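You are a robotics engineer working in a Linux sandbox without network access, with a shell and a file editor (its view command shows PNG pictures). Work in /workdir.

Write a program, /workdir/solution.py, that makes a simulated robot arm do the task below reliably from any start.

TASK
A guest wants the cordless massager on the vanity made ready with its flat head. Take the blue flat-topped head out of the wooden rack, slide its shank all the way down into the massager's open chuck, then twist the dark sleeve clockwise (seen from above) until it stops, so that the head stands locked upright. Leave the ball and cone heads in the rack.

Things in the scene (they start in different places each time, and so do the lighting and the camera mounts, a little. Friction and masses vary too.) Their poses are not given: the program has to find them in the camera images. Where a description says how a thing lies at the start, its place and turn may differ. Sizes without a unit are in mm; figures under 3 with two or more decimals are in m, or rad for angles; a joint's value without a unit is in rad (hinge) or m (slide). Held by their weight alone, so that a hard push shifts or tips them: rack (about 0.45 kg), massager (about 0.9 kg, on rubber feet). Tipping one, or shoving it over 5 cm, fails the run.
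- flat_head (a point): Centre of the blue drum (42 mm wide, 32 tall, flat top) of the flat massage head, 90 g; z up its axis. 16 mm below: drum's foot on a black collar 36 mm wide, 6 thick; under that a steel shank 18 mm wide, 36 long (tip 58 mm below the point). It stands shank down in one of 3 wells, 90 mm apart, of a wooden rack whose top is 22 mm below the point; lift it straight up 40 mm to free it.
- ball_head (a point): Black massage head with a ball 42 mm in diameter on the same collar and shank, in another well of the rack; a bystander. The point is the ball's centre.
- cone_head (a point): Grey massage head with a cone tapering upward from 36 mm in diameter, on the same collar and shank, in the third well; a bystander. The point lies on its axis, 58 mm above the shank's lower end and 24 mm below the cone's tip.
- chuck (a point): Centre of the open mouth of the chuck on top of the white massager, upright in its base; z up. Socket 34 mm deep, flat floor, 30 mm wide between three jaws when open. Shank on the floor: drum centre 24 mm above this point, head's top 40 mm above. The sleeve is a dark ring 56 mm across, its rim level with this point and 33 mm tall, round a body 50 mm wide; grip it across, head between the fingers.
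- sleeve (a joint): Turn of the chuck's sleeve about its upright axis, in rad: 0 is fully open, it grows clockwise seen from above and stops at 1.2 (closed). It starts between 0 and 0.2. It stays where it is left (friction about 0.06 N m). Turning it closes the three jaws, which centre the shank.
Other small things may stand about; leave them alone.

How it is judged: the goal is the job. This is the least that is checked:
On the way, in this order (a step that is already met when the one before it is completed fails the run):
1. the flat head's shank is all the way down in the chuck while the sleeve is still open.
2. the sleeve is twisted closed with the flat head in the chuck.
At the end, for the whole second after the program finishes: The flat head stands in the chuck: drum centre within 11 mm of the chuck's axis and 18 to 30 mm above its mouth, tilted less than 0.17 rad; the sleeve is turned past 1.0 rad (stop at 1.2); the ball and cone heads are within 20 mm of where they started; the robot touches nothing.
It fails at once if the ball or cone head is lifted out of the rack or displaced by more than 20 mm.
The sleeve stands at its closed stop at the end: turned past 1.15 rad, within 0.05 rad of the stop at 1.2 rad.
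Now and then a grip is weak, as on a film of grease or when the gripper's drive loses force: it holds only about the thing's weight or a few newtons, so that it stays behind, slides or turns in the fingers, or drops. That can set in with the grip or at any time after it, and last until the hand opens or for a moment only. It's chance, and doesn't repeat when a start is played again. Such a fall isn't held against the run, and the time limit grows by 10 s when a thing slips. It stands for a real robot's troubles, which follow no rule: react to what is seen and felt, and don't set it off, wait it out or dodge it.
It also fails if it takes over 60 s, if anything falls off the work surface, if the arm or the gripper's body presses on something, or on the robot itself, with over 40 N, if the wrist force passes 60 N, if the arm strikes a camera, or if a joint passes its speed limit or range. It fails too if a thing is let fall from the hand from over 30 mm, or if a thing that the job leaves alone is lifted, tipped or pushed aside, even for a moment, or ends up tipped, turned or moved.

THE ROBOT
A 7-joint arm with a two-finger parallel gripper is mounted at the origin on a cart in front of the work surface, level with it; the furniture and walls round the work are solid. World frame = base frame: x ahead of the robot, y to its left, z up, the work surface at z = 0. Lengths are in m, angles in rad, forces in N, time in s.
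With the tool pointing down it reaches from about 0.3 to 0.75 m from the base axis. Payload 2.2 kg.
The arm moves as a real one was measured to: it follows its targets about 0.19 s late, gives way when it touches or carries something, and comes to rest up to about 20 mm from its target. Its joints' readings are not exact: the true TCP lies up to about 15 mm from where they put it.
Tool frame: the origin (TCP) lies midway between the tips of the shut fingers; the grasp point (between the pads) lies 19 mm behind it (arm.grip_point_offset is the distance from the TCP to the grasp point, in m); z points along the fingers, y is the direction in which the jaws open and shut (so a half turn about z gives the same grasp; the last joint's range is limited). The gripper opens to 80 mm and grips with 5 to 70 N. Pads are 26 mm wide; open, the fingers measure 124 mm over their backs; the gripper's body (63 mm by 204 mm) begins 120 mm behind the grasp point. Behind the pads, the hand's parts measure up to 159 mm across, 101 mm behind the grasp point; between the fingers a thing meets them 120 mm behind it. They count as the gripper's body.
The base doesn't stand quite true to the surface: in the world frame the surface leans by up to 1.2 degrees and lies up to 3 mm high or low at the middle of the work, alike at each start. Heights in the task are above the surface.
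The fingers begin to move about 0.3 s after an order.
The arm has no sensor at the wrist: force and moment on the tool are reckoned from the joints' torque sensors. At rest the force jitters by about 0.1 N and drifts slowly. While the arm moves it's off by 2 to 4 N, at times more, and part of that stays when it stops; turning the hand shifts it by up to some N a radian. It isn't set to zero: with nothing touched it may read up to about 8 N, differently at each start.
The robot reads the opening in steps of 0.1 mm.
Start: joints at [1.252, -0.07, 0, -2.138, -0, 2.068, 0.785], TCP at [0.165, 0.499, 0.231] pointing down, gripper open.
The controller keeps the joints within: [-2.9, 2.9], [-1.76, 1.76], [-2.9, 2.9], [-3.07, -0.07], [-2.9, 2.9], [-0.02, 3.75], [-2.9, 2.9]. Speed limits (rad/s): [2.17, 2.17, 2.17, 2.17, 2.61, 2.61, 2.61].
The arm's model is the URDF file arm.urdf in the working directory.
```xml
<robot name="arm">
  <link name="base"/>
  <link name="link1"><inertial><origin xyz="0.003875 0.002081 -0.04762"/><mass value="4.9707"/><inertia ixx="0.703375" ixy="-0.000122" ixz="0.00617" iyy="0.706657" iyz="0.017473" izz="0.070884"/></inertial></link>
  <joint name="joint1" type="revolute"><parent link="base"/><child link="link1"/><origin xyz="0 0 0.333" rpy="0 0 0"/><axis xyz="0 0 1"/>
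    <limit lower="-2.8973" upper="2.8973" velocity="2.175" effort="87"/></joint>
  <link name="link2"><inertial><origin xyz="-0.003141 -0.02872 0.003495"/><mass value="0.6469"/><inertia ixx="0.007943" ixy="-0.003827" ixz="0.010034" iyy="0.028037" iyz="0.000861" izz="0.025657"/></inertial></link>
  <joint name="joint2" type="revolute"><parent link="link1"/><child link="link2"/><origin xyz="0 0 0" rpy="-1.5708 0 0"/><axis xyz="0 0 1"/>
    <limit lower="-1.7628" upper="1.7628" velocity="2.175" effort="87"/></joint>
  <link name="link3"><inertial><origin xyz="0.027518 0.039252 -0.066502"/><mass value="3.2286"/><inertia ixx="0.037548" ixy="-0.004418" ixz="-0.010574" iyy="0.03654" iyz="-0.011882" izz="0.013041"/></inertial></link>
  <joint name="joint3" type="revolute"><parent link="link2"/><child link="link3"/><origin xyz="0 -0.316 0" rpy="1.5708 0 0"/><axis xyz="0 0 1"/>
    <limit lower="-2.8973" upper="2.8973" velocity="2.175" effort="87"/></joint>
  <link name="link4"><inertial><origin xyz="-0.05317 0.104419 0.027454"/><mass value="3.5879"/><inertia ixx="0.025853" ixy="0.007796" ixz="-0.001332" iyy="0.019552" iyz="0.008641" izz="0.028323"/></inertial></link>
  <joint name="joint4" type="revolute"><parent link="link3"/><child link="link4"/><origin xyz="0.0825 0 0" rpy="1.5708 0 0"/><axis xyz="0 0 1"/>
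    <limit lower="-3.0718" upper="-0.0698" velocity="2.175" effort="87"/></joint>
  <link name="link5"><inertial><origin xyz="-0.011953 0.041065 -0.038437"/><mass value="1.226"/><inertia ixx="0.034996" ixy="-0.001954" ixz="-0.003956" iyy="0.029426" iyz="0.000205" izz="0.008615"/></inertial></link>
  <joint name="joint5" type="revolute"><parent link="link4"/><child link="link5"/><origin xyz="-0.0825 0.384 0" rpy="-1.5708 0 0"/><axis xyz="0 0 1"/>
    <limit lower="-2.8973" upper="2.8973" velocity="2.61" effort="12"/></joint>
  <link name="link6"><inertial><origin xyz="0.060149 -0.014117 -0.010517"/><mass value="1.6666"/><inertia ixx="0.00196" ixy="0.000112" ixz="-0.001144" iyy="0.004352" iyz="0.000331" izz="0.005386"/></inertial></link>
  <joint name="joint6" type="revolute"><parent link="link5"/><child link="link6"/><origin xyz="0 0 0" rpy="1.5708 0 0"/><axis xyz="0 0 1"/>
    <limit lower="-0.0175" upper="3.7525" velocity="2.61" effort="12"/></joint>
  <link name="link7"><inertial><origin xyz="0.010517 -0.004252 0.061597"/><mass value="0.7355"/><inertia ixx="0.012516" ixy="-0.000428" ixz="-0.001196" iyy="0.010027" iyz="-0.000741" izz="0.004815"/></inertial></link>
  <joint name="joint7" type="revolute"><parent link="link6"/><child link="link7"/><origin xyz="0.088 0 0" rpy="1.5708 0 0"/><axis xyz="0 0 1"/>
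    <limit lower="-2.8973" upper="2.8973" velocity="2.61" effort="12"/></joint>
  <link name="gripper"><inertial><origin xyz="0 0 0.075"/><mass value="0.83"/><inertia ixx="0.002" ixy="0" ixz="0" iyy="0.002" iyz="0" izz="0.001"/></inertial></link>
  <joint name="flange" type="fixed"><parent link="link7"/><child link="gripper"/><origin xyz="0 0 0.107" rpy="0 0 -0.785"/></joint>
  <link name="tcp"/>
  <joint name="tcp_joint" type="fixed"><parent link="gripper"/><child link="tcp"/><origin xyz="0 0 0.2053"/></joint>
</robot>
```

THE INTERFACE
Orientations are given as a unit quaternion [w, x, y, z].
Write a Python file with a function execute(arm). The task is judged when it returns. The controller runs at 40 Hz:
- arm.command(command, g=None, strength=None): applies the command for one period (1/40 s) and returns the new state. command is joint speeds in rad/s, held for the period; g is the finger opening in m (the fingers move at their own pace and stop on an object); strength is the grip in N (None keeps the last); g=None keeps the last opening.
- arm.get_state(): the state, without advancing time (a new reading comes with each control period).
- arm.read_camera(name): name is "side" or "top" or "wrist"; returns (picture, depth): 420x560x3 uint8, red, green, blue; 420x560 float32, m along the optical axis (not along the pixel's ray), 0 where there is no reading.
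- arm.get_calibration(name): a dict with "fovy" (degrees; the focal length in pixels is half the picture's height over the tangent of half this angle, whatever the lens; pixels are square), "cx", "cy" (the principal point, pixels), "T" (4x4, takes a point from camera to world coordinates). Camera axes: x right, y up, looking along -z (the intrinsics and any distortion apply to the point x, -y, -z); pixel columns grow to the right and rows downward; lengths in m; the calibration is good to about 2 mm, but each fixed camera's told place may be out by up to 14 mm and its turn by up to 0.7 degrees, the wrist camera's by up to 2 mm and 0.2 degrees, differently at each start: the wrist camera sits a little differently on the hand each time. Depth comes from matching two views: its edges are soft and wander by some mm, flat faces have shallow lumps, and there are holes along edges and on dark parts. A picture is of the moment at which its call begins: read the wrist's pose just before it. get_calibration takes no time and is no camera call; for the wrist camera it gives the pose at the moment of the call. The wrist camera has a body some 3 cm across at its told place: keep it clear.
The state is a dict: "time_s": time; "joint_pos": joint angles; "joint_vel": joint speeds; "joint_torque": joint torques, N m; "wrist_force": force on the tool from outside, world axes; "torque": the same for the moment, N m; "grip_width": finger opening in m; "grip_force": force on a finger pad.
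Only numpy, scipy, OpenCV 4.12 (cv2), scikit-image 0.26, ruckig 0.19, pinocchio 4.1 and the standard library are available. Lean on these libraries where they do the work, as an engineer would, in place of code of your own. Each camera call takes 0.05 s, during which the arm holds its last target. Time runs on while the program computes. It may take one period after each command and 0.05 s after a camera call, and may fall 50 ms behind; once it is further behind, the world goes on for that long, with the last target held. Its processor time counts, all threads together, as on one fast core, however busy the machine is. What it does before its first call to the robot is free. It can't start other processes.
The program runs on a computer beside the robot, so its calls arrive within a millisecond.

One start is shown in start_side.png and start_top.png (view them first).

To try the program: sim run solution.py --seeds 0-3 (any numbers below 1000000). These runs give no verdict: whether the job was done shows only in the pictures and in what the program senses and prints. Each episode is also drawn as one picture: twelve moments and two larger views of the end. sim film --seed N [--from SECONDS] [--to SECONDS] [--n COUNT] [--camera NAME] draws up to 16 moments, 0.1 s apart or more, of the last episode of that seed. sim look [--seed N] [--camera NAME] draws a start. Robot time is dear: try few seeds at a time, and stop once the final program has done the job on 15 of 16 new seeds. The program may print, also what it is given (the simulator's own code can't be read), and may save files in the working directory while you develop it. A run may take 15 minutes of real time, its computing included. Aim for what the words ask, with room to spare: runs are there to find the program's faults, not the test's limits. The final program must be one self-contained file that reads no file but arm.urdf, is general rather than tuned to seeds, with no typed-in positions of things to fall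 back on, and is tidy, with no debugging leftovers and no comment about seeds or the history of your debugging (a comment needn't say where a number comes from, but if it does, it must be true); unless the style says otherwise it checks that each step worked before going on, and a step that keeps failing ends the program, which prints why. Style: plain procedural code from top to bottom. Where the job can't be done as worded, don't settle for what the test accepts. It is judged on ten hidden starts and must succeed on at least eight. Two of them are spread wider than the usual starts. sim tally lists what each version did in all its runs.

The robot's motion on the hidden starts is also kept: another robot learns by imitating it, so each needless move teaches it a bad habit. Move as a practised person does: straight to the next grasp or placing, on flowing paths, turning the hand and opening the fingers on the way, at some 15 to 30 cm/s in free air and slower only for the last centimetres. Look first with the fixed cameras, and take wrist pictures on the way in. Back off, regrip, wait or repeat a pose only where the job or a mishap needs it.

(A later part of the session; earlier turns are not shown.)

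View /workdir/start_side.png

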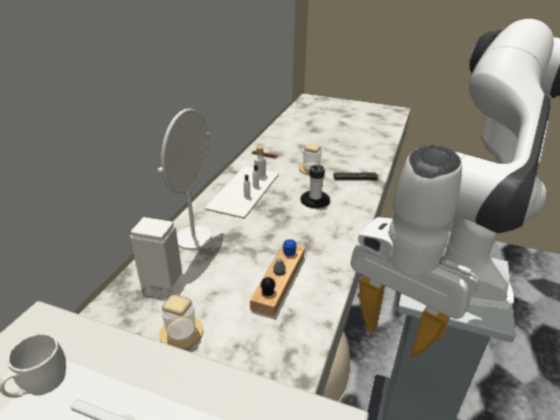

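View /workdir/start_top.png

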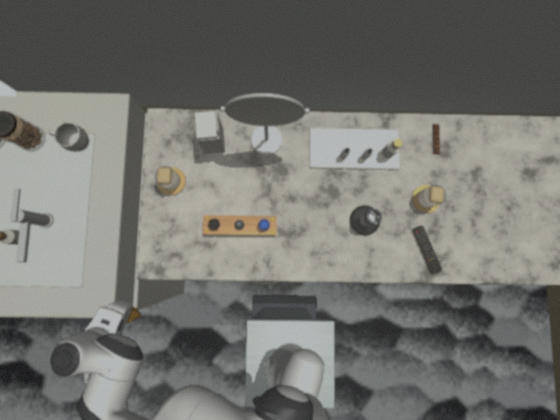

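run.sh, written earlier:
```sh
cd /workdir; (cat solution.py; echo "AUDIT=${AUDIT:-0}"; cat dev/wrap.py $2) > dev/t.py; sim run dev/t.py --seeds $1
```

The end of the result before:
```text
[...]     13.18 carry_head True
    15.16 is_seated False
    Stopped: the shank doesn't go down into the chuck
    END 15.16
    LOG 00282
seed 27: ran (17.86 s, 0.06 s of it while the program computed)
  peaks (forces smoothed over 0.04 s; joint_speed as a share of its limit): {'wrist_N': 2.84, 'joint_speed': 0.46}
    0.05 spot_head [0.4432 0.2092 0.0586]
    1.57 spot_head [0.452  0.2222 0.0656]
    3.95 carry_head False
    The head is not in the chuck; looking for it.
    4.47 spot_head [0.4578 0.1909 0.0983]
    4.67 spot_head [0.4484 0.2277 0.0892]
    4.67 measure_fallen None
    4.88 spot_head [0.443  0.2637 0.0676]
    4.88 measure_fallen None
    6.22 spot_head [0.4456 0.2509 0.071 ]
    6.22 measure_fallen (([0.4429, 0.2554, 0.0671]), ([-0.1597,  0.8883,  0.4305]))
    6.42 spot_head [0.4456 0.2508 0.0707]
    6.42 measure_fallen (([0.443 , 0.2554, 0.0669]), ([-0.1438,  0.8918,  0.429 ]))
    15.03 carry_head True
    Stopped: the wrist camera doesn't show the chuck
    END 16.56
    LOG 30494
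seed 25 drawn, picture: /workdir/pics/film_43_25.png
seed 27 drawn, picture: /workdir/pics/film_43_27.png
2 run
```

```bash
cd /workdir; grep -B16 "Stopped" dev/o3.txt dev/o2.txt -h| cut -c1-180; python3 dev/pp.py 71224:14.9,15.3,17 00282:13.2,13.6,15.1 30494:15,15.4,16.5
```

View /workdir/dev/a.png

```text
    10.01 grip True
    10.01 choose_pose (([ 0.6068, -0.2134,  0.249 ]), ([[ 0.6429, -0.3342,  0.6892],       [-0.233 , -0.9425, -0.2397],       [ 0.7296, -0.0065, -0.6838]]))
    13.18 carry_head True
    13.23 measure_head (([ 0.6031, -0.2107,  0.2523]), ([-0.046 ,  0.0275,  0.9986]))
    13.23 measure_chuck None
    13.71 measure_head (([ 0.6058, -0.2059,  0.2399]), ([-0.0367, -0.0001,  0.9993]))
    13.71 measure_chuck None
    13.83 measure_head (([ 0.6049, -0.202 ,  0.233 ]), ([-0.0194, -0.0097,  0.9998]))
    13.83 measure_chuck None
    14.18 measure_head (([ 0.5969, -0.2137,  0.2236]), ([-0.024 ,  0.0181,  0.9995]))
    14.18 measure_chuck None
    14.51 measure_head (([ 0.5978, -0.214 ,  0.2254]), ([-0.0247,  0.0293,  0.9993]))
    14.51 measure_chuck [ 0.5889 -0.2272  0.1495]
    15.16 measure_head (([ 0.5897, -0.2386,  0.2058]), ([-0.0043,  0.1755,  0.9845]))
    15.16 measure_chuck [ 0.5879 -0.2292  0.1497]
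    15.16 is_seated False
    Stopped: the shank doesn't go down into the chuck
--
    6.42 measure_fallen (([0.443 , 0.2554, 0.0669]), ([-0.1438,  0.8918,  0.429 ]))
    6.48 choose_pose (([0.4434, 0.2535, 0.0612]), ([[-0.15  ,  0.9872,  0.0534],       [ 0.9301,  0.1592, -0.3311],       [-0.3354,  0.    , -0.9421]]))
    8.03 measure_head (([0.4419, 0.2585, 0.067 ]), ([-0.1602,  0.8901,  0.4267]))
    10.23 grip True
    10.23 choose_pose (([ 0.5602, -0.18  ,  0.2471]), ([[ 0.5685, -0.5403,  0.6204],       [-0.3753, -0.8414, -0.3888],       [ 0.7321, -0.0118, -0.6811]]))
    15.03 carry_head True
    15.08 measure_head (([ 0.5563, -0.1774,  0.2507]), ([-0.0668,  0.0011,  0.9978]))
    15.08 measure_chuck None
    15.43 measure_head (([ 0.556 , -0.1786,  0.2365]), ([-0.0567,  0.0035,  0.9984]))
    15.43 measure_chuck None
    15.71 measure_head (([ 0.557 , -0.1768,  0.2212]), ([-0.0268,  0.0045,  0.9996]))
    15.71 measure_chuck None
    15.98 measure_head (([ 0.5573, -0.1771,  0.2215]), ([-0.0263,  0.012 ,  0.9996]))
    15.98 measure_chuck None
    16.31 measure_head (([ 0.5577, -0.1772,  0.2219]), ([-0.0443,  0.0118,  0.9989]))
    16.31 measure_chuck None
    Stopped: the wrist camera doesn't show the chuck
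--
    5.37 measure_fallen (([0.5507, 0.0574, 0.0312]), ([ 0.5111, -0.8087,  0.2913]))
    5.42 choose_pose (([0.5509, 0.0574, 0.0302]), ([[ 0.189 , -0.9545,  0.2307],       [-0.9819, -0.1814,  0.0537],       [-0.0094, -0.2367, -0.9715]]))
    7.80 measure_head (([0.5487, 0.0612, 0.0316]), ([ 0.5152, -0.8018,  0.3027]))
    9.95 grip True
    9.95 choose_pose (([0.5758, 0.0014, 0.2453]), ([[ 0.0786,  0.8697,  0.4873],       [ 0.2047, -0.4925,  0.8459],       [ 0.9757,  0.0333, -0.2168]]))
    14.93 carry_head True
    14.97 measure_head (([0.5745, 0.0018, 0.2443]), ([-0.3295,  0.2456,  0.9116]))
    14.97 measure_chuck None
    15.35 measure_head (([0.5759, 0.0014, 0.2387]), ([-0.2891,  0.1586,  0.9441]))
    15.35 measure_chuck None
    15.88 measure_head (([0.579 , 0.0039, 0.2241]), ([-0.0079, -0.0072,  0.9999]))
    15.88 measure_chuck None
    16.30 measure_head (([0.5794, 0.0012, 0.2239]), ([-0.0377,  0.0492,  0.9981]))
    16.30 measure_chuck None
    16.65 measure_head (([0.5782, 0.0031, 0.2244]), ([0.0187, 0.0377, 0.9991]))
    16.65 measure_chuck None
    Stopped: the wrist camera doesn't show the chuck
```

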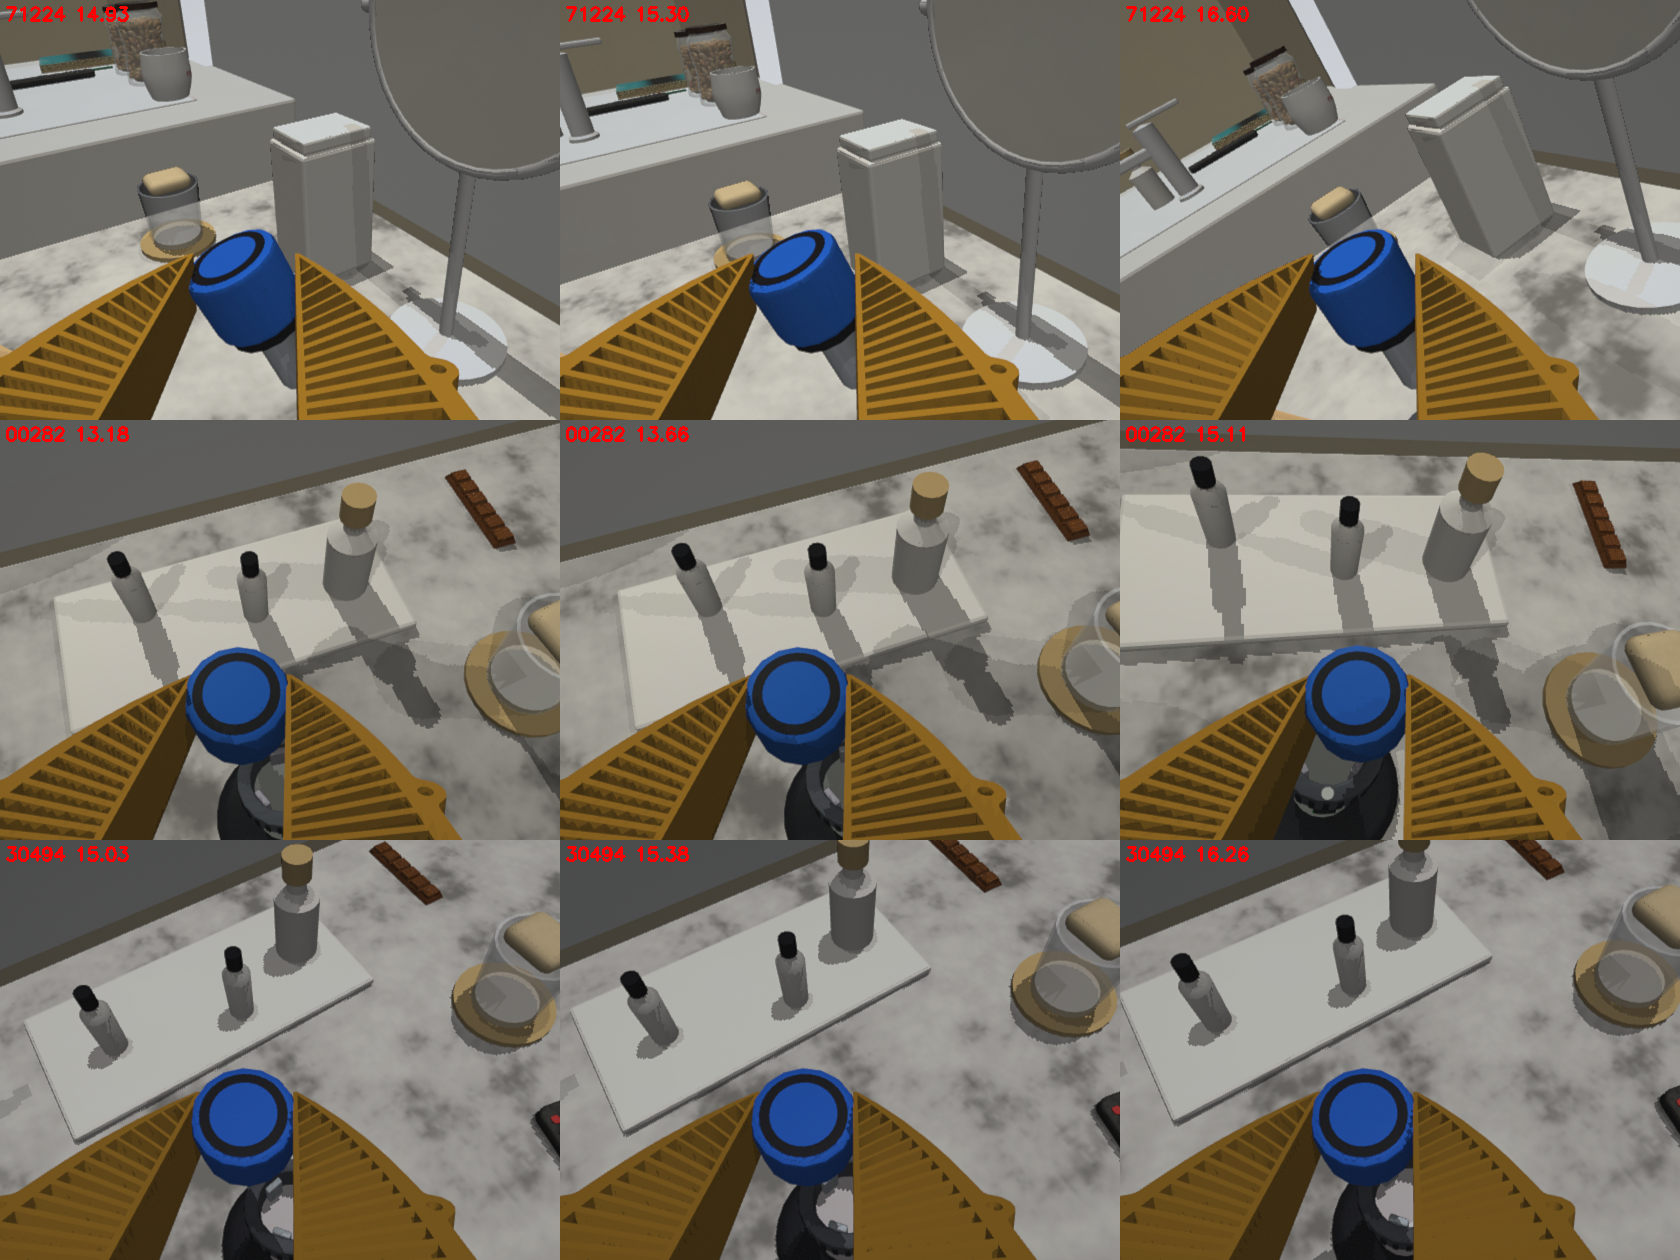

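```bash
cd /workdir; PYTHONPATH=dev python3 - <<'E'
from ed import *
rep('''    return 12 * np.abs(np.diff(path, axis=0)).max()''','''    at_end = [joint_step(path[-1], turn) for turn in np.eye(6)[3:]]
    return max(12 * np.abs(np.diff(path, axis=0)).max(), np.abs(at_end).max())''')
rep("The fastest joint's rate, in rad per whole stroke, on the way to a pose; inf if out of reach.","The fastest joint's rate per stroke to a pose, or per radian of turning there; inf if out of reach.")
rep('''    above_chuck = scene["chuck"] + (SHANK_TIP + 0.05) * normal
    hover = choose_pose(motion, scene, hand_poses(above_chuck, normal, scene["in_hand"]))
''','''    hover = choose_pose(motion, scene, hover_poses(scene))
''')
rep('unit(scene["axis"] @ rotation * [1, 0, 1])','scene["axis"] @ rotation')
rep("def clearance",'''def hover_poses(scene):
    """Poses with the head upright over the chuck; a slanting hand stops short, or it would hide the chuck."""
    height = SHANK_TIP + 0.05
    poses = hand_poses(scene["chuck"] + height * scene["normal"], scene["normal"], scene["in_hand"])
    slant = np.arccos(min(-scene["in_hand"][1][2], 1.0))
    if slant < 0.4:
        return poses
    short = 0.06 + height * np.tan(slant - 0.4)
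    return [(position - short * unit(across(rotation[:, 2], UP)), rotation) for position, rotation in poses]


def clearance''')
rep('''        line_up(motion, scene, 0.025)
''','''        line_up(motion, scene, 0.025)
        follow(arm, motion, 0.35)
''')
save()
E
cat > dev/v.py <<'E'
from audit import *
for tag,t in (('00282',13.8),('30494',16),('71224',16.5),('87926',17.5),('97046',16.2),('46233',6.5),('46233',3)):
    l=min(pickle.load(open('dev/log_%s.pkl'%tag,'rb'))[0],key=lambda l:abs(l[0]['time_s']-t)); q=l[0]['joint_pos']; print(tag,q,np.abs([joint_step(q,e) for e in np.eye(6)[3:]]).max())
E
python3 dev/v.py
```

```text
00282 [-0.5396  0.0095  0.0012 -2.3593 -1.4785  3.301   2.1208] 17.326729002336837
30494 [-0.3756 -0.1645  0.0008 -2.5222 -1.5341  2.9876  2.4454] 4.57388392637085
71224 [-0.5264  0.2944  0.0015 -2.1826  1.3625  1.6878 -1.2748] 1.2211151125206248
87926 [-0.5707  0.195   0.0014 -2.2449  1.5681  2.3028 -1.5275] 1.687845244310758
97046 [-0.7246  0.9283  0.0011 -1.1139  0.846   1.2009 -1.4947] 2.0561063007716314
46233 [-0.4135  0.1087  0.0011 -2.112  -0.0146  2.2581  0.7857] 1.3932698232911724
46233 [ 0.1716  0.1942  0.0001 -2.2758 -0.0383  2.501   0.7992] 1.6488158027983724
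```

```bash
cd /workdir; PYTHONPATH=dev python3 - <<'E'
from ed import *
rep("for turn in np.eye(6)[3:]]","for turn in np.pi / 2 * np.eye(6)[3:]]")
rep("or per radian of turning there","or per quarter turn there")
save()
E
bash dev/run.sh 22,28,29 dev/h1.py > dev/o2.txt;  bash dev/run.sh 25,27,30 dev/h2.py > dev/o3.txt; grep -hvEf dev/F dev/o2.txt dev/o3.txt | grep -vE "spot_head|drawn"
```

```text
seed 22: ran (29.17 s, 0.17 s of it while the program computed)
  peaks (forces smoothed over 0.04 s; joint_speed as a share of its limit): {'wrist_N': 18.32, 'joint_speed': 0.46}
    4.28 carry_head False
    The head is not in the chuck; looking for it.
    4.85 measure_fallen (([0.5514, 0.0562, 0.031 ]), ([ 0.5089, -0.8218,  0.2565]))
    5.05 measure_fallen (([0.551 , 0.0581, 0.031 ]), ([ 0.5319, -0.7943,  0.2936]))
    15.39 carry_head True
    18.62 insert_head True
    26.34 twist_sleeve (np.float64(1.2159136002051518), True)
    The flat head is locked in the chuck.
    END 27.82
    LOG 71224
seed 28: ran (27.32 s, 0.05 s of it while the program computed)
  peaks (forces smoothed over 0.04 s; joint_speed as a share of its limit): {'wrist_N': 18.0, 'joint_speed': 0.51}
    4.17 carry_head False
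    The head is not in the chuck; looking for it.
    4.72 measure_fallen None
    6.15 measure_fallen (([0.3511, 0.2081, 0.019 ]), ([-0.4947, -0.869 , -0.0076]))
    6.35 measure_fallen (([0.3512, 0.2075, 0.0188]), ([-0.49  , -0.8717, -0.0063]))
    14.78 carry_head True
    17.10 insert_head True
    24.55 twist_sleeve (np.float64(1.1864901900924734), True)
    The flat head is locked in the chuck.
    END 26.02
    LOG 65082
seed 29: ran (27.82 s, 0.14 s of it while the program computed)
  peaks (forces smoothed over 0.04 s; joint_speed as a share of its limit): {'wrist_N': 18.07, 'joint_speed': 0.46}
    4.65 carry_head False
    The head is not in the chuck; looking for it.
    5.17 measure_fallen None
    6.25 measure_fallen None
    7.05 measure_fallen (([0.7532, 0.1744, 0.0354]), ([ 0.3228, -0.9003,  0.2921]))
    7.25 measure_fallen (([0.7533, 0.1747, 0.0352]), ([ 0.3367, -0.8975,  0.2847]))
    15.87 carry_head True
    18.04 insert_head True
    25.02 twist_sleeve (np.float64(1.135777125564322), True)
    The flat head is locked in the chuck.
    END 26.47
    LOG 04092
3 run
seed 25: ran (20.52 s, 0.17 s of it while the program computed)
  peaks (forces smoothed over 0.04 s; joint_speed as a share of its limit): {'wrist_N': 2.24, 'joint_speed': 0.7}
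    3.85 carry_head False
    The head is not in the chuck; looking for it.
    4.38 measure_fallen None
    5.86 measure_fallen (([0.3816, 0.2332, 0.0682]), ([-0.3817,  0.8558,  0.3491]))
    6.12 measure_fallen (([0.3815, 0.2331, 0.0682]), ([-0.3747,  0.8568,  0.3541]))
    16.24 carry_head True
    18.49 insert_head True
    Stopped: there is no pose within reach that leaves room for the hand
    END 19.17
    LOG 00282
seed 27: ran (26.12 s, 0.07 s of it while the program computed)
  peaks (forces smoothed over 0.04 s; joint_speed as a share of its limit): {'wrist_N': 18.27, 'joint_speed': 0.48}
    3.95 carry_head False
    The head is not in the chuck; looking for it.
    4.67 measure_fallen None
    4.88 measure_fallen None
    6.22 measure_fallen (([0.4428, 0.2553, 0.0671]), ([-0.1582,  0.888 ,  0.4317]))
    6.42 measure_fallen (([0.4429, 0.2554, 0.0669]), ([-0.1475,  0.8912,  0.429 ]))
    14.22 carry_head True
    16.40 insert_head True
    23.27 twist_sleeve (np.float64(1.0590258092848845), True)
    The flat head is locked in the chuck.
    END 24.75
    LOG 30494
seed 30: ran (6.37 s, 0.07 s of it while the program computed)
  peaks (forces smoothed over 0.04 s; joint_speed as a share of its limit): {'wrist_N': 2.47, 'joint_speed': 0.27}
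    4.08 carry_head False
    The head is not in the chuck; looking for it.
    4.60 measure_fallen (([0.5135, 0.1104, 0.0342]), ([ 0.1513, -0.5271, -0.8362]))
    4.80 measure_fallen (([0.526 , 0.0754, 0.0217]), ([ 0.0159,  0.0225, -0.9996]))
    5.00 measure_fallen (([0.5269, 0.075 , 0.0216]), ([ 0.0517,  0.0288, -0.9982]))
    Stopped: the head has landed upside down, where no grasp can bring its shank into the chuck
    END 5.00
    LOG 67705
3 run
```

```bash
cd /workdir; PYTHONPATH=dev python3 - <<'E'
from ed import *
rep("hover_poses(scene)","hover_poses(motion, scene)")
rep('''rotation) for position, rotation in poses]
''','''rotation) for position, rotation in poses
            if joint_swing(motion, position - (height - SEATED) * scene["normal"], rotation) < 8.0]
''')
between("def grasp_poses","def hover_poses",'''def slanting(top, slant):
    """The hand at a slant to a lying head's axis, with the camera on the side of its top."""
    jaws = unit(np.cross(top, UP))
    along = -np.cos(slant) * top - np.sin(slant) * unit(across(UP, top))
    return np.c_[np.cross(jaws, along), jaws, along]


def grasp_poses(drum, axis):
    """Grasps of the drum: along its axis if it stands, else aslant."""
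    if axis[2] > STANDING:
        return hand_poses(drum, axis, (-HEAD_BITE * UP, -UP))
    poses = []
    for skew in (0.0, 0.25, -0.25, 0.45, -0.45):
        top = pin.exp3(skew * UP) @ axis
        for roll in (0.0, 0.25, -0.25):
            for slant in np.radians([45, 60, 72]):
                rotation = pin.exp3(roll * top) @ slanting(top, slant)
                if rotation[2, 2] < -0.6:
                    poses.append((drum + (0.006 - 0.02 * abs(roll)) * rotation[:, 2], rotation))
    return poses


def tipped(position, rotation):
    """The pose to which a grasp of the upturned head swings to lean it past its balance."""
    return position + 0.013 * UP, pin.exp3(1.15 * rotation[:, 1]) @ rotation


def tipping_poses(scene, nearby):
    """Grasps of the upturned head from which there is room to lay it on its side."""
    drum, poses = scene["drum"], []
    for _, upright in hand_poses(drum, UP, (np.zeros(3), -UP)):
        top = upright[:, 0]
        pose = drum, slanting(top, np.radians(60))
        if (off_shank(nearby, drum, top).min(initial=1.0) > 0.025
                and clearance(scene["obstacles"], *tipped(*pose), BODY) > 0.025):
            poses.append(pose)
    return poses


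''')
rep('scene["axis"][2] > 0.8','scene["axis"][2] > STANDING'); rep("head[1][2] < 0.8","head[1][2] < STANDING")
rep("SLEEVE_RADIUS =","STANDING = 0.8             # least cosine of the tilt of a head that stands\nSLEEVE_RADIUS =")
between("    if axis[2] < -0.7","    height = np.nan_to","")
rep('''    position, rotation = choose_pose(motion, scene, grasp_poses(drum, axis), nearby)
''','''    poses = tipping_poses(scene, nearby) if axis[2] < -STANDING else grasp_poses(drum, axis)
    position, rotation = choose_pose(motion, scene, poses, nearby)
''')
rep("def carry_head",'''def tip_over(arm, motion):
    """Lay an upturned head on its side, since no single grasp of it can bring the shank down."""
    follow(arm, motion, 0.25)
    if grip(arm, motion, 2 * DRUM_RADIUS):
        position, rotation = tipped(*unpack(motion["goal"]))
        shift(motion, position - motion["goal"][:3])
        aim(motion, position, rotation)
        follow(arm, motion)


def carry_head''')
rep('''            reached = True
''','''            reached = scene["axis"][2] > -STANDING
            if not reached:
                tip_over(arm, motion)
''')
save()
E
bash dev/run.sh 24 dev/h1.py > dev/o2.txt;  bash dev/run.sh 25,30 dev/h2.py > dev/o3.txt; grep -hvEf dev/F dev/o2.txt dev/o3.txt | grep -vE "spot_head"
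```

```text
seed 24: ran (7.36 s, 0.06 s of it while the program computed)
  peaks (forces smoothed over 0.04 s; joint_speed as a share of its limit): {'wrist_N': 2.54, 'joint_speed': 0.27}
    4.88 carry_head True
    5.03 insert_head False
    The head is not in the chuck; looking for it.
    5.60 measure_fallen (([0.6279, 0.0532, 0.0288]), ([-0.0814,  0.2571, -0.963 ]))
    5.80 measure_fallen (([0.6293, 0.067 , 0.0222]), ([ 0.066 , -0.0247, -0.9975]))
    6.00 measure_fallen (([0.6299, 0.0667, 0.0222]), ([ 0.0899, -0.0332, -0.9954]))
    6.00 is_seated False
    Stopped: there is no pose within reach that leaves room for the hand
    END 6.06
    LOG 83827
seed 24 drawn, picture: /workdir/pics/film_50_24.png
1 run
seed 25: ran (26.21 s, 0.16 s of it while the program computed)
  peaks (forces smoothed over 0.04 s; joint_speed as a share of its limit): {'wrist_N': 18.04, 'joint_speed': 0.47}
    3.85 carry_head False
    The head is not in the chuck; looking for it.
    4.38 measure_fallen None
    5.80 measure_fallen (([0.3816, 0.2332, 0.0682]), ([-0.3817,  0.8558,  0.3491]))
    6.00 measure_fallen (([0.3816, 0.233 , 0.0681]), ([-0.3808,  0.8562,  0.3493]))
    14.31 carry_head True
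    16.23 insert_head True
    23.41 twist_sleeve (np.float64(1.2059935195290983), True)
    The flat head is locked in the chuck.
    END 24.86
    LOG 00282
seed 30: stopped at 16.62 s: the program stopped with an error, or used up its computing time (16.62 s)
  peaks (forces smoothed over 0.04 s; joint_speed as a share of its limit): {'wrist_N': 2.45, 'joint_speed': 0.27}
    Traceback (most recent call last):
      File "/workdir/dev/t.py", line 881, in execute
        _pk.dump((log,pics,calls),open('/workdir/dev/log_%s.pkl'%tag,'wb'))
        ~~~~~~~~^^^^^^^^^^^^^^^^^^^^^^^^^^^^^^^^^^^^^^^^^^^^^^^^^^^^^^^^^^^
    OSError: [Errno 27] File too large
    4.08 carry_head False
    The head is not in the chuck; looking for it.
    4.60 measure_fallen None
    5.78 measure_fallen None
    6.55 measure_fallen None
    7.00 measure_fallen None
    7.30 measure_fallen None
    7.50 measure_fallen None
    7.78 measure_fallen None
    8.05 measure_fallen None
    8.25 measure_fallen None
    8.47 measure_fallen None
    8.72 measure_fallen None
    8.97 measure_fallen None
    9.18 measure_fallen None
    9.43 measure_fallen None
    9.62 measure_fallen None
    9.85 measure_fallen None
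    10.05 measure_fallen None
    10.28 measure_fallen None
    10.47 measure_fallen None
    10.68 measure_fallen None
    10.95 measure_fallen None
    11.22 measure_fallen None
    11.47 measure_fallen None
    11.72 measure_fallen None
    11.97 measure_fallen None
    12.20 measure_fallen None
    12.43 measure_fallen None
    12.65 measure_fallen None
    12.85 measure_fallen None
    13.07 measure_fallen None
    13.28 measure_fallen None
    13.53 measure_fallen None
    13.78 measure_fallen None
    13.97 measure_fallen None
    14.18 measure_fallen None
    14.38 measure_fallen None
    14.57 measure_fallen None
    14.78 measure_fallen None
    14.97 measure_fallen None
    15.18 measure_fallen None
    15.38 measure_fallen None
    15.57 measure_fallen None
    15.78 measure_fallen None
    15.97 measure_fallen None
    16.18 measure_fallen None
    16.38 measure_fallen None
    16.62 measure_fallen None
    Stopped: the blue head can't be found lying still in a way that it can be picked up
    END 16.62
    LOG 67705
seed 25 drawn, picture: /workdir/pics/film_52_25.png
seed 30 drawn, picture: /workdir/pics/film_52_30.png
2 run
```

View /workdir/pics/film_52_30.png

```bash
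cd /workdir; grep spot_head dev/o3.txt | tail -4; cat > dev/v.py <<'E'
from audit import *
log,pics,_=pickle.load(open('dev/log_83827.pkl','rb')); V=view(pics[-1]); drum,axis=measure_fallen(V,spot_head(V))
T=view(pics[0]); h=fit_surface(T)[1]; ob=T['points'][(h>.06)&(T['points'][...,0]>.33)&(T['points'][...,2]<.6)][::3]+[.025,-.008,.013]
height = np.nan_to_num(fit_surface(V)[1])
nearby = V["points"][(height > 0.006) & (ndimage.morphological_gradient(height, 5) < 0.012)][::5]
nearby = nearby[(np.linalg.norm(nearby - drum, axis=1) < 0.15)& (rod_distance(nearby, drum - 0.021 * axis, axis, DRUM_RADIUS, 0.037) > 0.008)]
m=dict(q=log[-1][0]['joint_pos'],goal=log[-1][3])
for _,u in hand_poses(drum, UP, (np.zeros(3), -UP)):
    top=u[:,0];p=drum,slanting(top,np.radians(60)); print(top,np.array([off_shank(nearby,drum,top).min(),clearance(ob,*tipped(*p),BODY),clearance(ob,*p,BODY),clearance(nearby,*p,FINGERS),joint_swing(m,*p)]))
E
python3 dev/v.py
```

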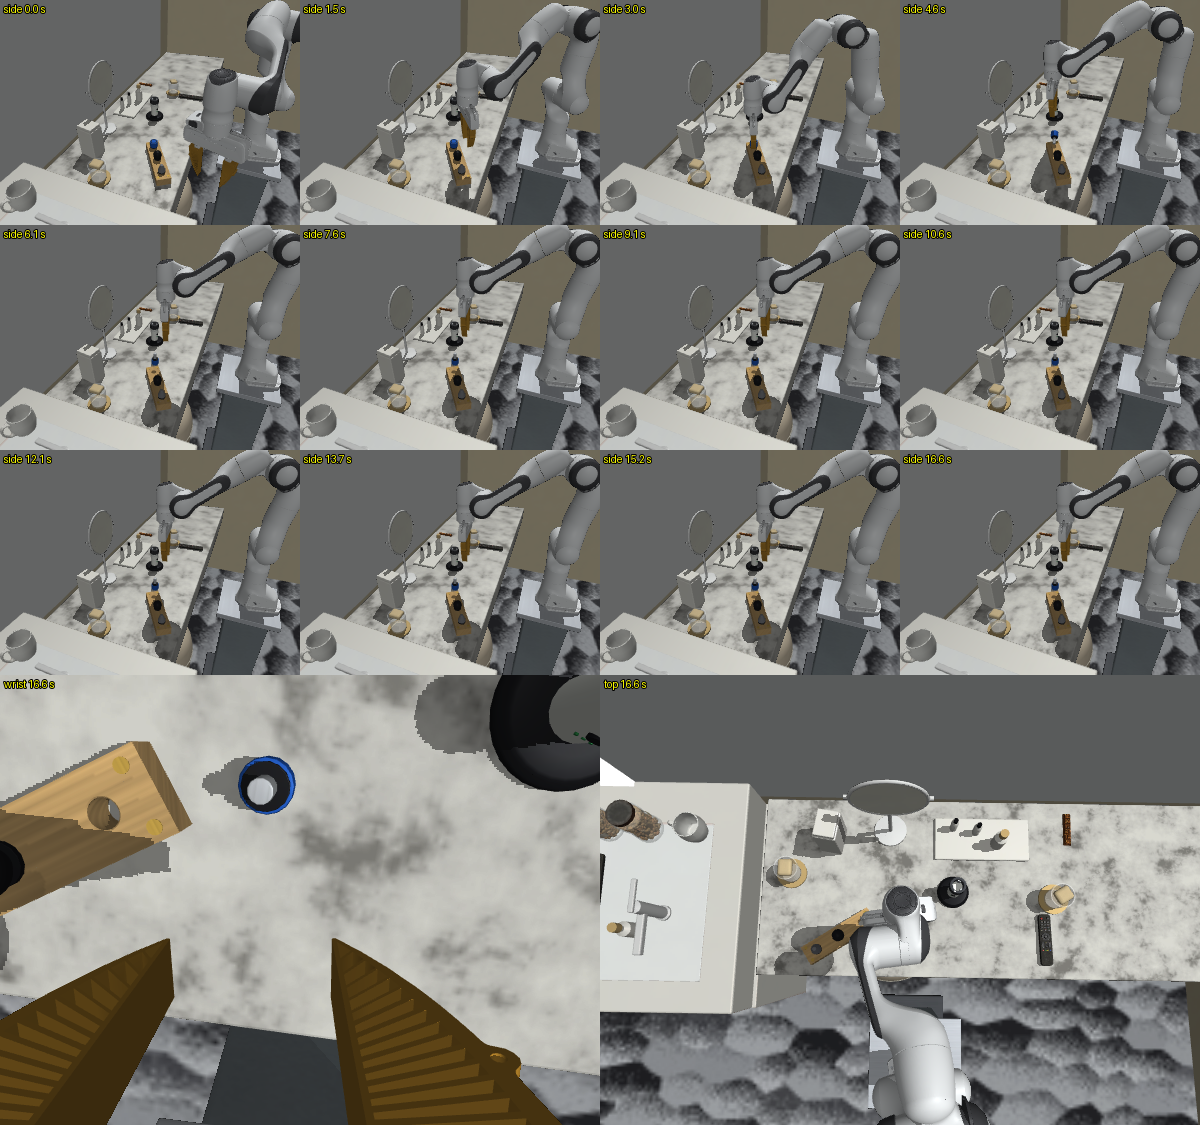

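```text
    15.97 spot_head [0.5311 0.0715 0.0253]
    16.18 spot_head [0.5314 0.0717 0.0257]
    16.38 spot_head [0.5306 0.0717 0.0246]
    16.62 spot_head [0.5317 0.0708 0.0252]
[0.9944 0.1053 0.    ] [-0.0035  0.0411  0.      0.      9.8152]
[ 0.9878 -0.1557  0.    ] [0.0029 0.034  0.     0.0066 7.5879]
[0.9333 0.3591 0.    ] [-0.0074  0.0321  0.      0.      7.4917]
[ 0.9139 -0.406   0.    ] [0.0088 0.0222 0.     0.0098 5.0933]
[0.8086 0.5884 0.    ] [-0.0067  0.0086  0.      0.      4.964 ]
[ 0.7776 -0.6287  0.    ] [0.0047 0.0207 0.0154 0.0011 3.6701]
[0.6287 0.7776 0.    ] [0.0021 0.0087 0.0043 0.     3.5303]
[ 0.5884 -0.8086  0.    ] [0.0068 0.0305 0.0071 0.     2.8187]
[0.406  0.9139 0.    ] [0.0105 0.0264 0.0247 0.     2.6757]
[ 0.3591 -0.9333  0.    ] [-0.0004  0.0355  0.0053  0.      2.2498]
[0.1557 0.9878 0.    ] [0.0176 0.0319 0.0403 0.     2.1076]
[ 0.1053 -0.9944  0.    ] [-0.0058  0.0424  0.      0.      1.9376]
[-0.1053  0.9944  0.    ] [0.0248 0.0284 0.0296 0.     2.0105]
[-0.1557 -0.9878  0.    ] [0.0073 0.0355 0.     0.     2.2327]
[-0.3591  0.9333  0.    ] [0.0318 0.0167 0.027  0.     2.5034]
[-0.406  -0.9139  0.    ] [0.0194 0.0228 0.0348 0.     2.9304]
[-0.5884  0.8086  0.    ] [0.0382 0.0021 0.0227 0.     3.2005]
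[-0.6287 -0.7776  0.    ] [0.0293 0.     0.0178 0.     3.9785]
[-0.7776  0.6287  0.    ] [0.044  0.0155 0.0211 0.     4.2335]
[-0.8086 -0.5884  0.    ] [0.0361 0.     0.0088 0.        inf]
[-0.9139  0.406   0.    ] [0.0486 0.     0.0178 0.     5.9461]
[-0.9333 -0.3591  0.    ] [0.0429 0.     0.0321 0.        inf]
[-0.9878  0.1557  0.    ] [0.052  0.     0.0257 0.     9.3135]
[-0.9944 -0.1053  0.    ] [ 0.0493  0.      0.0317  0.     13.0854]
```

```bash
cd /workdir; PYTHONPATH=dev python3 - <<'E'
from ed import *
rep("np.hypot(*spot[:2]) - 0.07, 0.33, 0.72","np.hypot(*spot[:2]) + 0.02, 0.33, 0.64")
rep('''view["blue"], iterations=2)][::7]''','''view["blue"])][::4]''')
rep("if len(blue) < 30 or","if len(blue) < 15 or")
save()
E
bash dev/run.sh 30 dev/h2.py > dev/o3.txt; grep -hvEf dev/F dev/o3.txt | grep -vE "spot_head" | head -30; cat solution.py | sed -n '/^def survey/,$p'
```

```text
seed 30: ran (35.49 s, 0.29 s of it while the program computed)
  peaks (forces smoothed over 0.04 s; joint_speed as a share of its limit): {'wrist_N': 18.11, 'joint_speed': 0.57}
    4.08 carry_head False
    The head is not in the chuck; looking for it.
    4.60 measure_fallen (([0.5133, 0.1113, 0.0354]), ([ 0.1557, -0.529 , -0.8342]))
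    4.80 measure_fallen (([0.5263, 0.0745, 0.022 ]), ([ 0.0286,  0.0006, -0.9996]))
    5.00 measure_fallen (([0.5271, 0.0747, 0.0219]), ([ 0.0591,  0.0198, -0.9981]))
    The head is not in the chuck; looking for it.
    14.13 measure_fallen (([0.5099, 0.0703, 0.0301]), ([0.9519, 0.0763, 0.2968]))
    14.33 measure_fallen (([0.5087, 0.0702, 0.03  ]), ([0.9519, 0.0787, 0.296 ]))
    23.52 carry_head True
    25.59 insert_head True
    32.67 twist_sleeve (np.float64(1.1141818304090734), True)
    The flat head is locked in the chuck.
    END 34.12
    LOG 67705
seed 30 drawn, picture: /workdir/pics/film_53_30.png
1 run
def survey(arm):
    """Where the head, the chuck and the tall things round them are, from the fixed cameras."""
    scene = {"chuck_measured": False, "jaw_centre": 0.0}
    for name in ("top", "side"):
        view = look(arm, name)
        normal, height = fit_surface(view)
        tall = (height > 0.06) & (view["points"][..., 0] > 0.33) & (view["points"][..., 2] < 0.6)
        seen = {"drum": spot_head(view), "chuck": spot_chuck(view), "normal": normal, "axis": normal,
                "obstacles": view["points"][tall][::3]}
        scene = {key: value for key, value in seen.items() if value is not None} | scene
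        if "drum" in scene and "chuck" in scene:
            return scene
    raise RuntimeError("the fixed cameras don't show both the blue head and the massager")


def look_at_chuck(arm, scene):
    """Update head and chuck from a wrist picture; False unless the head is seen or felt at the hand."""
    view = look(arm, "wrist")
    position, rotation = view["position"], view["rotation"]
    head = measure_head(view, position, 0.12)
    if head is None and is_holding(arm):
        head = position + rotation @ scene["in_hand"][0], rotation @ scene["in_hand"][1]
    if head is None:
        return False
    scene["normal"] = fit_surface(view)[0]
    scene["drum"], scene["axis"] = head
    scene["in_hand"] = (head[0] - position) @ rotation, head[1] @ rotation
    chuck = measure_chuck(view, scene["chuck"], scene["normal"], *head)
    if chuck is not None:
        scene.update(chuck=chuck, chuck_measured=True)
    return True


def is_seated(scene):
    offset = scene["drum"] - scene["chuck"]
    return (abs(offset @ scene["normal"] - SEATED) < 0.004
            and np.linalg.norm(across(offset, scene["normal"])) < 0.011
            and scene["axis"] @ scene["normal"] > np.cos(0.17))


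# ------------------------------------------------------------ choosing poses

def hand_poses(drum, axis, in_hand):
    """Hand poses round the head's axis that hold it as in_hand, the least twisted wrist first."""
    neutral = hand_down(np.arctan2(drum[1], drum[0]))
    rotation = swing(neutral @ in_hand[1], axis) @ neutral
    turns = sorted(np.radians(range(-180, 180, 15)), key=abs)
    return [(drum - r @ in_hand[0], r) for r in (pin.exp3(turn * axis) @ rotation for turn in turns)]


def slanting(top, slant):
    """The hand at a slant to a lying head's axis, with the camera on the side of its top."""
    jaws = unit(np.cross(top, UP))
    along = -np.cos(slant) * top - np.sin(slant) * unit(across(UP, top))
    return np.c_[np.cross(jaws, along), jaws, along]


def grasp_poses(drum, axis):
    """Grasps of the drum: along its axis if it stands, else aslant."""
    if axis[2] > STANDING:
        return hand_poses(drum, axis, (-HEAD_BITE * UP, -UP))
    poses = []
    for skew in (0.0, 0.25, -0.25, 0.45, -0.45):
        top = pin.exp3(skew * UP) @ axis
        for roll in (0.0, 0.25, -0.25):
            for slant in np.radians([45, 60, 72]):
                rotation = pin.exp3(roll * top) @ slanting(top, slant)
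                if rotation[2, 2] < -0.6:
                    poses.append((drum + (0.006 - 0.02 * abs(roll)) * rotation[:, 2], rotation))
    return poses


def tipped(position, rotation):
    """The pose to which a grasp of the upturned head swings to lean it past its balance."""
    return position + 0.013 * UP, pin.exp3(1.15 * rotation[:, 1]) @ rotation


def tipping_poses(scene, nearby):
    """Grasps of the upturned head from which there is room to lay it on its side."""
    drum, poses = scene["drum"], []
    for _, upright in hand_poses(drum, UP, (np.zeros(3), -UP)):
        top = upright[:, 0]
        pose = drum, slanting(top, np.radians(60))
        if (off_shank(nearby, drum, top).min(initial=1.0) > 0.025
                and clearance(scene["obstacles"], *tipped(*pose), BODY) > 0.025):
            poses.append(pose)
    return poses


def hover_poses(motion, scene):
    """Poses with the head upright over the chuck; a slanting hand stops short, or it would hide the chuck."""
    height = SHANK_TIP + 0.05
    poses = hand_poses(scene["chuck"] + height * scene["normal"], scene["normal"], scene["in_hand"])
    slant = np.arccos(min(-scene["in_hand"][1][2], 1.0))
    if slant < 0.4:
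        return poses
    short = 0.06 + height * np.tan(slant - 0.4)
    return [(position - short * unit(across(rotation[:, 2], UP)), rotation) for position, rotation in poses
            if joint_swing(motion, position - (height - SEATED) * scene["normal"], rotation) < 8.0]


def clearance(points, position, rotation, boxes):
    local = (points - position) @ rotation
    return min(np.linalg.norm(np.maximum(np.abs(local - centre) - half, 0), axis=1).min(initial=1.0)
               for centre, half in boxes)


def choose_pose(motion, scene, poses, nearby=np.zeros((0, 3))):
    """The first pose that is easily reached and leaves ample room for the hand, or else the next best."""
    obstacles = scene["obstacles"]
    best, most = None, 0.1
    for pose in poses:
        obstacles = obstacles[np.linalg.norm(obstacles - pose[0], axis=1) < 0.45]
        room = min(clearance(obstacles, *pose, BODY) / 0.04, clearance(nearby, *pose, FINGERS) / 0.005, 1.0)
        wrist = pose[0] - 0.3 * pose[1][:, 2]
        if room > most and np.hypot(*wrist[:2]) > 0.3:
            ease = min(room, 4.5 / max(joint_swing(motion, *pose), 1.0))
            if ease > most:
                best, most = pose, ease
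        if most == 1.0:
            break
    if best is None:
        raise RuntimeError("there is no pose within reach that leaves room for the hand")
    return best


# ------------------------------------------------------------------- the job

def reach_standing(arm, motion, scene):
    """Come down round the standing head, correcting the aim from wrist pictures on the way."""
    rotation = choose_pose(motion, scene, grasp_poses(scene["drum"], scene["normal"]))[1]
    aim(motion, scene["drum"] + 0.085 * scene["normal"], rotation)
    close_in(arm, motion, 0.08)
    view = look(arm, "wrist")
    normal, drum = fit_surface(view)[0], spot_head(view)
    if drum is None or np.linalg.norm(drum - scene["drum"]) > 0.07:
        return False
    # The fixed camera's error is much the same for everything it saw.
    for name in ("chuck", "obstacles"):
        scene[name] = scene[name] + drum - scene["drum"]
    rotation = swing(rotation[:, 2], -normal) @ rotation
    aim(motion, drum + 0.085 * normal, rotation)
    shift(motion, -0.055 * normal, 0.15)
    for distance in (0.025, 0.008, 0.0):
        close_in(arm, motion, distance)
        head = measure_head(look(arm, "wrist"), drum, 0.03)
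        if head is not None:
            scene.update(drum=head[0], axis=normal, normal=normal)
            aim(motion, head[0] + 0.03 * normal, rotation)
            shift(motion, -(0.03 + HEAD_BITE) * normal, 0.09)
            return True
    return False


def travel(arm, motion, scene, position, rotation):
    """Go to a pose, rising first, and over the top of the massager if the way there passes it."""
    start = motion["goal"][:3]
    level = position[2]
    if np.hypot(*(np.linspace(start, position, 20) - scene["chuck"])[:, :2].T).min() < 0.17:
        level = max(level, scene["chuck"][2] + 0.07)
    if level > start[2]:
        shift(motion, (level - start[2]) * UP)
        follow(arm, motion, 0.25)
    aim(motion, np.r_[position[:2], level], rotation)
    follow(arm, motion, 0.3)
    aim(motion, position, rotation)


def find_again(arm, motion, scene):
    """After a mishap, find where the head has come to rest."""
    last = None
    deadline = arm.get_state()["time_s"] + 12.0
    while arm.get_state()["time_s"] < deadline:
        follow(arm, motion)
        view = look(arm, "wrist")
        guess = spot_head(view)
        head = None
        if guess is not None:
            head = measure_head(view, guess, 0.03)
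            if head is None or head[1][2] < STANDING:
                head = measure_fallen(view, guess) or head
        if head is not None:
            if last is not None and np.linalg.norm(head[0] - last) < 0.002:
                scene["drum"], scene["axis"] = head
                return view
            last = head[0]
            for _ in range(6):
                step(arm, motion)
            continue
        for name in ("side", "top"):
            if guess is None:
                guess = spot_head(look(arm, name))
        # Bring the wrist camera over it; if no camera sees it, draw the arm back out of their way.
        spot = motion["goal"][:3] if guess is None else guess
        over = unit(spot[:2]) * np.clip(np.hypot(*spot[:2]) + 0.02, 0.33, 0.64)
        travel(arm, motion, scene, np.r_[over, scene["chuck"][2] + 0.07], hand_down(np.arctan2(over[1], over[0])))
    raise RuntimeError("the blue head can't be found lying still in a way that it can be picked up")


def reach_again(arm, motion, scene, view):
    """Come down round the head as it now lies, keeping the fingers clear of what is next to it."""
    drum, axis = scene["drum"], scene["axis"]
    height = np.nan_to_num(fit_surface(view)[1])
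    nearby = view["points"][(height > 0.006) & (ndimage.morphological_gradient(height, 5) < 0.012)][::5]
    nearby = nearby[(np.linalg.norm(nearby - drum, axis=1) < 0.15)
                    & ((nearby - view["position"]) @ view["rotation"][:, 2] > 0.03)
                    & (rod_distance(nearby, drum - 0.021 * axis, axis, DRUM_RADIUS, 0.037) > 0.008)]
    if axis @ scene["normal"] > np.cos(0.1):
        axis, nearby = scene["normal"], nearby[:0]
    poses = tipping_poses(scene, nearby) if axis[2] < -STANDING else grasp_poses(drum, axis)
    position, rotation = choose_pose(motion, scene, poses, nearby)
    change = pack(position, rotation) - motion["goal"]
    if np.hypot(*change[:2]) > 0.01 or np.linalg.norm(change[3:]) > 0.3:
        travel(arm, motion, scene, position + 0.07 * scene["normal"], rotation)
        follow(arm, motion)
        head = measure_head(look(arm, "wrist"), drum, 0.02)
        if head is not None:
            shift(motion, head[0] - drum)
        lower(arm, motion, scene["normal"], 0.07)
    else:
        aim(motion, position, rotation, 0.1)


def tip_over(arm, motion):
    """Lay an upturned head on its side, since no single grasp of it can bring the shank down."""
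    follow(arm, motion, 0.25)
    if grip(arm, motion, 2 * DRUM_RADIUS):
        position, rotation = tipped(*unpack(motion["goal"]))
        shift(motion, position - motion["goal"][:3])
        aim(motion, position, rotation)
        follow(arm, motion)


def carry_head(arm, motion, scene):
    """Grip the drum, draw it straight up until the shank is free, and bring it within sight of the chuck."""
    follow(arm, motion, 0.25)
    if not grip(arm, motion, 2 * DRUM_RADIUS):
        return False
    normal = scene["normal"]
    start, rotation = hand(arm)
    scene["in_hand"] = (scene["drum"] - start) @ rotation * [1, 0, 1], scene["axis"] @ rotation
    shift(motion, 0.11 * normal, 0.22)
    hover = choose_pose(motion, scene, hover_poses(motion, scene))
    motion["free"] = True
    while motion["strokes"] and (hand(arm)[0] - start) @ normal < 0.025:
        if step(arm, motion)["grip_force"] < GRIP / 5:
            brake(motion)
            follow(arm, motion)
            if is_holding(arm):
                lower(arm, motion, normal, (motion["goal"][:3] - start) @ normal)
            return False
    if scene["axis"][2] > STANDING:
        aim(motion, *hover)
        return close_in(arm, motion, 0.08, carrying=True)
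    # A head that lay on its side is raised clear of everything before it is turned upright.
    shift(motion, (hover[0] - motion["goal"][:3]) @ normal * normal, 0.15)
    follow(arm, motion, 0.4)
    aim(motion, *hover)
    return close_in(arm, motion, 0.002, carrying=True)


def line_up(motion, scene, gap):
    """Aim the shank, upright, at a gap above the chuck's mouth."""
    held, axis = scene["in_hand"]
    rotation = unpack(motion["goal"])[1]
    rotation = swing(rotation @ (-UP if axis[2] < -np.cos(0.03) else axis), scene["normal"]) @ rotation
    aim(motion, scene["chuck"] + (SHANK_TIP + gap) * scene["normal"] - rotation @ held, rotation, 0.1)


def insert_head(arm, motion, scene):
    """Line the shank up with the chuck and slide it down to the socket's floor."""
    if not look_at_chuck(arm, scene):
        return False
    for _ in range(TRIES):
        line_up(motion, scene, 0.025)
        follow(arm, motion, 0.35)
        if not (close_in(arm, motion, 0.015, carrying=True) and look_at_chuck(arm, scene)):
            return False
        if not scene["chuck_measured"]:
            follow(arm, motion)
            continue
        line_up(motion, scene, 0.012)
        follow(arm, motion, 0.45)
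        lower(arm, motion, scene["normal"], 0.012 + SHANK_TIP - SEATED + 0.002)
        if not (is_holding(arm) and look_at_chuck(arm, scene)):
            return False
        if is_seated(scene):
            scene["jaw_centre"] = np.clip(scene["in_hand"][0][1], -0.003, 0.003)
            return True
        motion["free"] = True
    raise RuntimeError("the shank doesn't go down into the chuck" if scene["chuck_measured"]
                       else "the wrist camera doesn't show the chuck")


def seat_head(arm, motion, scene):
    """Get the head standing in the chuck, with the fingers open again."""
    reached = reach_standing(arm, motion, scene)
    for tries_left in reversed(range(TRIES)):
        inserted = reached and carry_head(arm, motion, scene) and insert_head(arm, motion, scene)
        release(arm, motion, SLEEVE_OPENING if inserted else HEAD_OPENING)
        if inserted and look_at_chuck(arm, scene) and is_seated(scene):
            return
        print("The head is not in the chuck; looking for it.")
        view = find_again(arm, motion, scene)
        if scene["chuck_measured"] and is_seated(scene):
            return
        if tries_left:
            reach_again(arm, motion, scene, view)
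            reached = scene["axis"][2] > -STANDING
            if not reached:
                tip_over(arm, motion)
    raise RuntimeError("the head keeps slipping from the fingers")


def reach_sleeve(arm, motion, scene):
    """Lower the open fingers past the head, first coming squarely over it if they aren't."""
    normal = scene["normal"]
    position, rotation = unpack(motion["goal"])
    motion["opening"] = SLEEVE_OPENING
    askew = (rotation[:, 2] @ normal > -np.cos(0.2)
             or np.linalg.norm(across(position - scene["chuck"], normal)) > 0.015)
    if askew or motion["q"][6] + FULL_TWIST + 0.3 > MODEL.upperPositionLimit[6]:
        rotation = choose_pose(motion, scene, hand_poses(scene["chuck"], normal, (-SLEEVE_BITE * UP, -UP)))[1]
    if askew:
        travel(arm, motion, scene, scene["chuck"] + 0.07 * normal, rotation)
        follow(arm, motion)
        look_at_chuck(arm, scene)
    rotation = swing(rotation[:, 2], -scene["normal"]) @ rotation
    aim(motion, scene["chuck"] + rotation @ [0.0, -scene["jaw_centre"], SLEEVE_BITE], rotation, 0.1)
    follow(arm, motion, 0.25)


def twist(motion, angle, speed):
    """Start a turn of the hand, clockwise seen from above."""
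    add_stroke(motion, np.r_[np.zeros(5), -angle], turn_speed=speed)


def twist_sleeve(arm, motion, normal, turned):
    """Twist, slowly where the stop may come; returns the hand's turn and whether it met the stop."""
    start = pack(*hand(arm))
    if turned > 0.5:
        # The sleeve may be at its stop already, and the stop is only felt by running up against it.
        twist(motion, -0.22, 0.9)
        follow(arm, motion, 0.05)
    quick = max(0.75 * LEAST_TWIST - 1.3 * turned, 0.0)
    twist(motion, quick, 0.9)
    twist(motion, FULL_TWIST + 0.18 - quick, 0.3)
    resistance = []
    while motion["strokes"]:
        motion["press"] = -min(len(resistance) / 12, 1.0) * HOLD_DOWN * normal
        state = step(arm, motion)
        pose = pack(*hand(arm))
        # The stop shows both in the measured moment and in how far the wrist's servo is held back.
        planned = path_pose(motion, -DEAD_TIME)[5]
        planned_speed = (path_pose(motion, -DEAD_TIME - 0.001)[5] - planned) / 0.001
        held_back = ((JOINT_SPRING[6, 6] + FLANGE_SPRING[5, 5]) * (pose[5] - planned)
                     + (JOINT_DAMPER[6, 6] + FLANGE_DAMPER[5, 5]) * (planned_speed - state["joint_vel"][6]))
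        resistance.append((state["torque"] @ normal, held_back))
        slipped = start[2] - pose[2] > 0.003 or state["grip_force"] < GRIP / 5
        stopped = len(resistance) > 16 and np.all(
            resistance[-3:] - np.median(resistance[-14:-4], axis=0) > STOP_TORQUE)
        if slipped or stopped:
            halt(arm, motion)
    return start[5] - motion["goal"][5], stopped and not slipped


def lock_sleeve(arm, motion, scene):
    """Turn the sleeve to its stop, taking a new grip if the fingers slip on it."""
    turned = 0.0
    for _ in range(TRIES):
        reach_sleeve(arm, motion, scene)
        stopped = False
        if grip(arm, motion, 2 * SLEEVE_RADIUS):
            turn, stopped = twist_sleeve(arm, motion, scene["normal"], turned)
            turned += turn
        release(arm, motion, SLEEVE_OPENING)
        if stopped and turned > LEAST_TWIST:
            return
        print("The sleeve's stop wasn't felt.")
    raise RuntimeError("the sleeve doesn't turn to its stop")


def execute(arm):
    try:
        scene = survey(arm)
        motion = start_motion(arm)
        seat_head(arm, motion, scene)
        lock_sleeve(arm, motion, scene)
        shift(motion, 0.1 * scene["normal"], 0.22)
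        follow(arm, motion)
        if not (look_at_chuck(arm, scene) and is_seated(scene)):
            raise RuntimeError("the head doesn't stand upright in the chuck after the twist")
        print("The flat head is locked in the chuck.")
    except RuntimeError as reason:
        print("Stopped:", reason)
```

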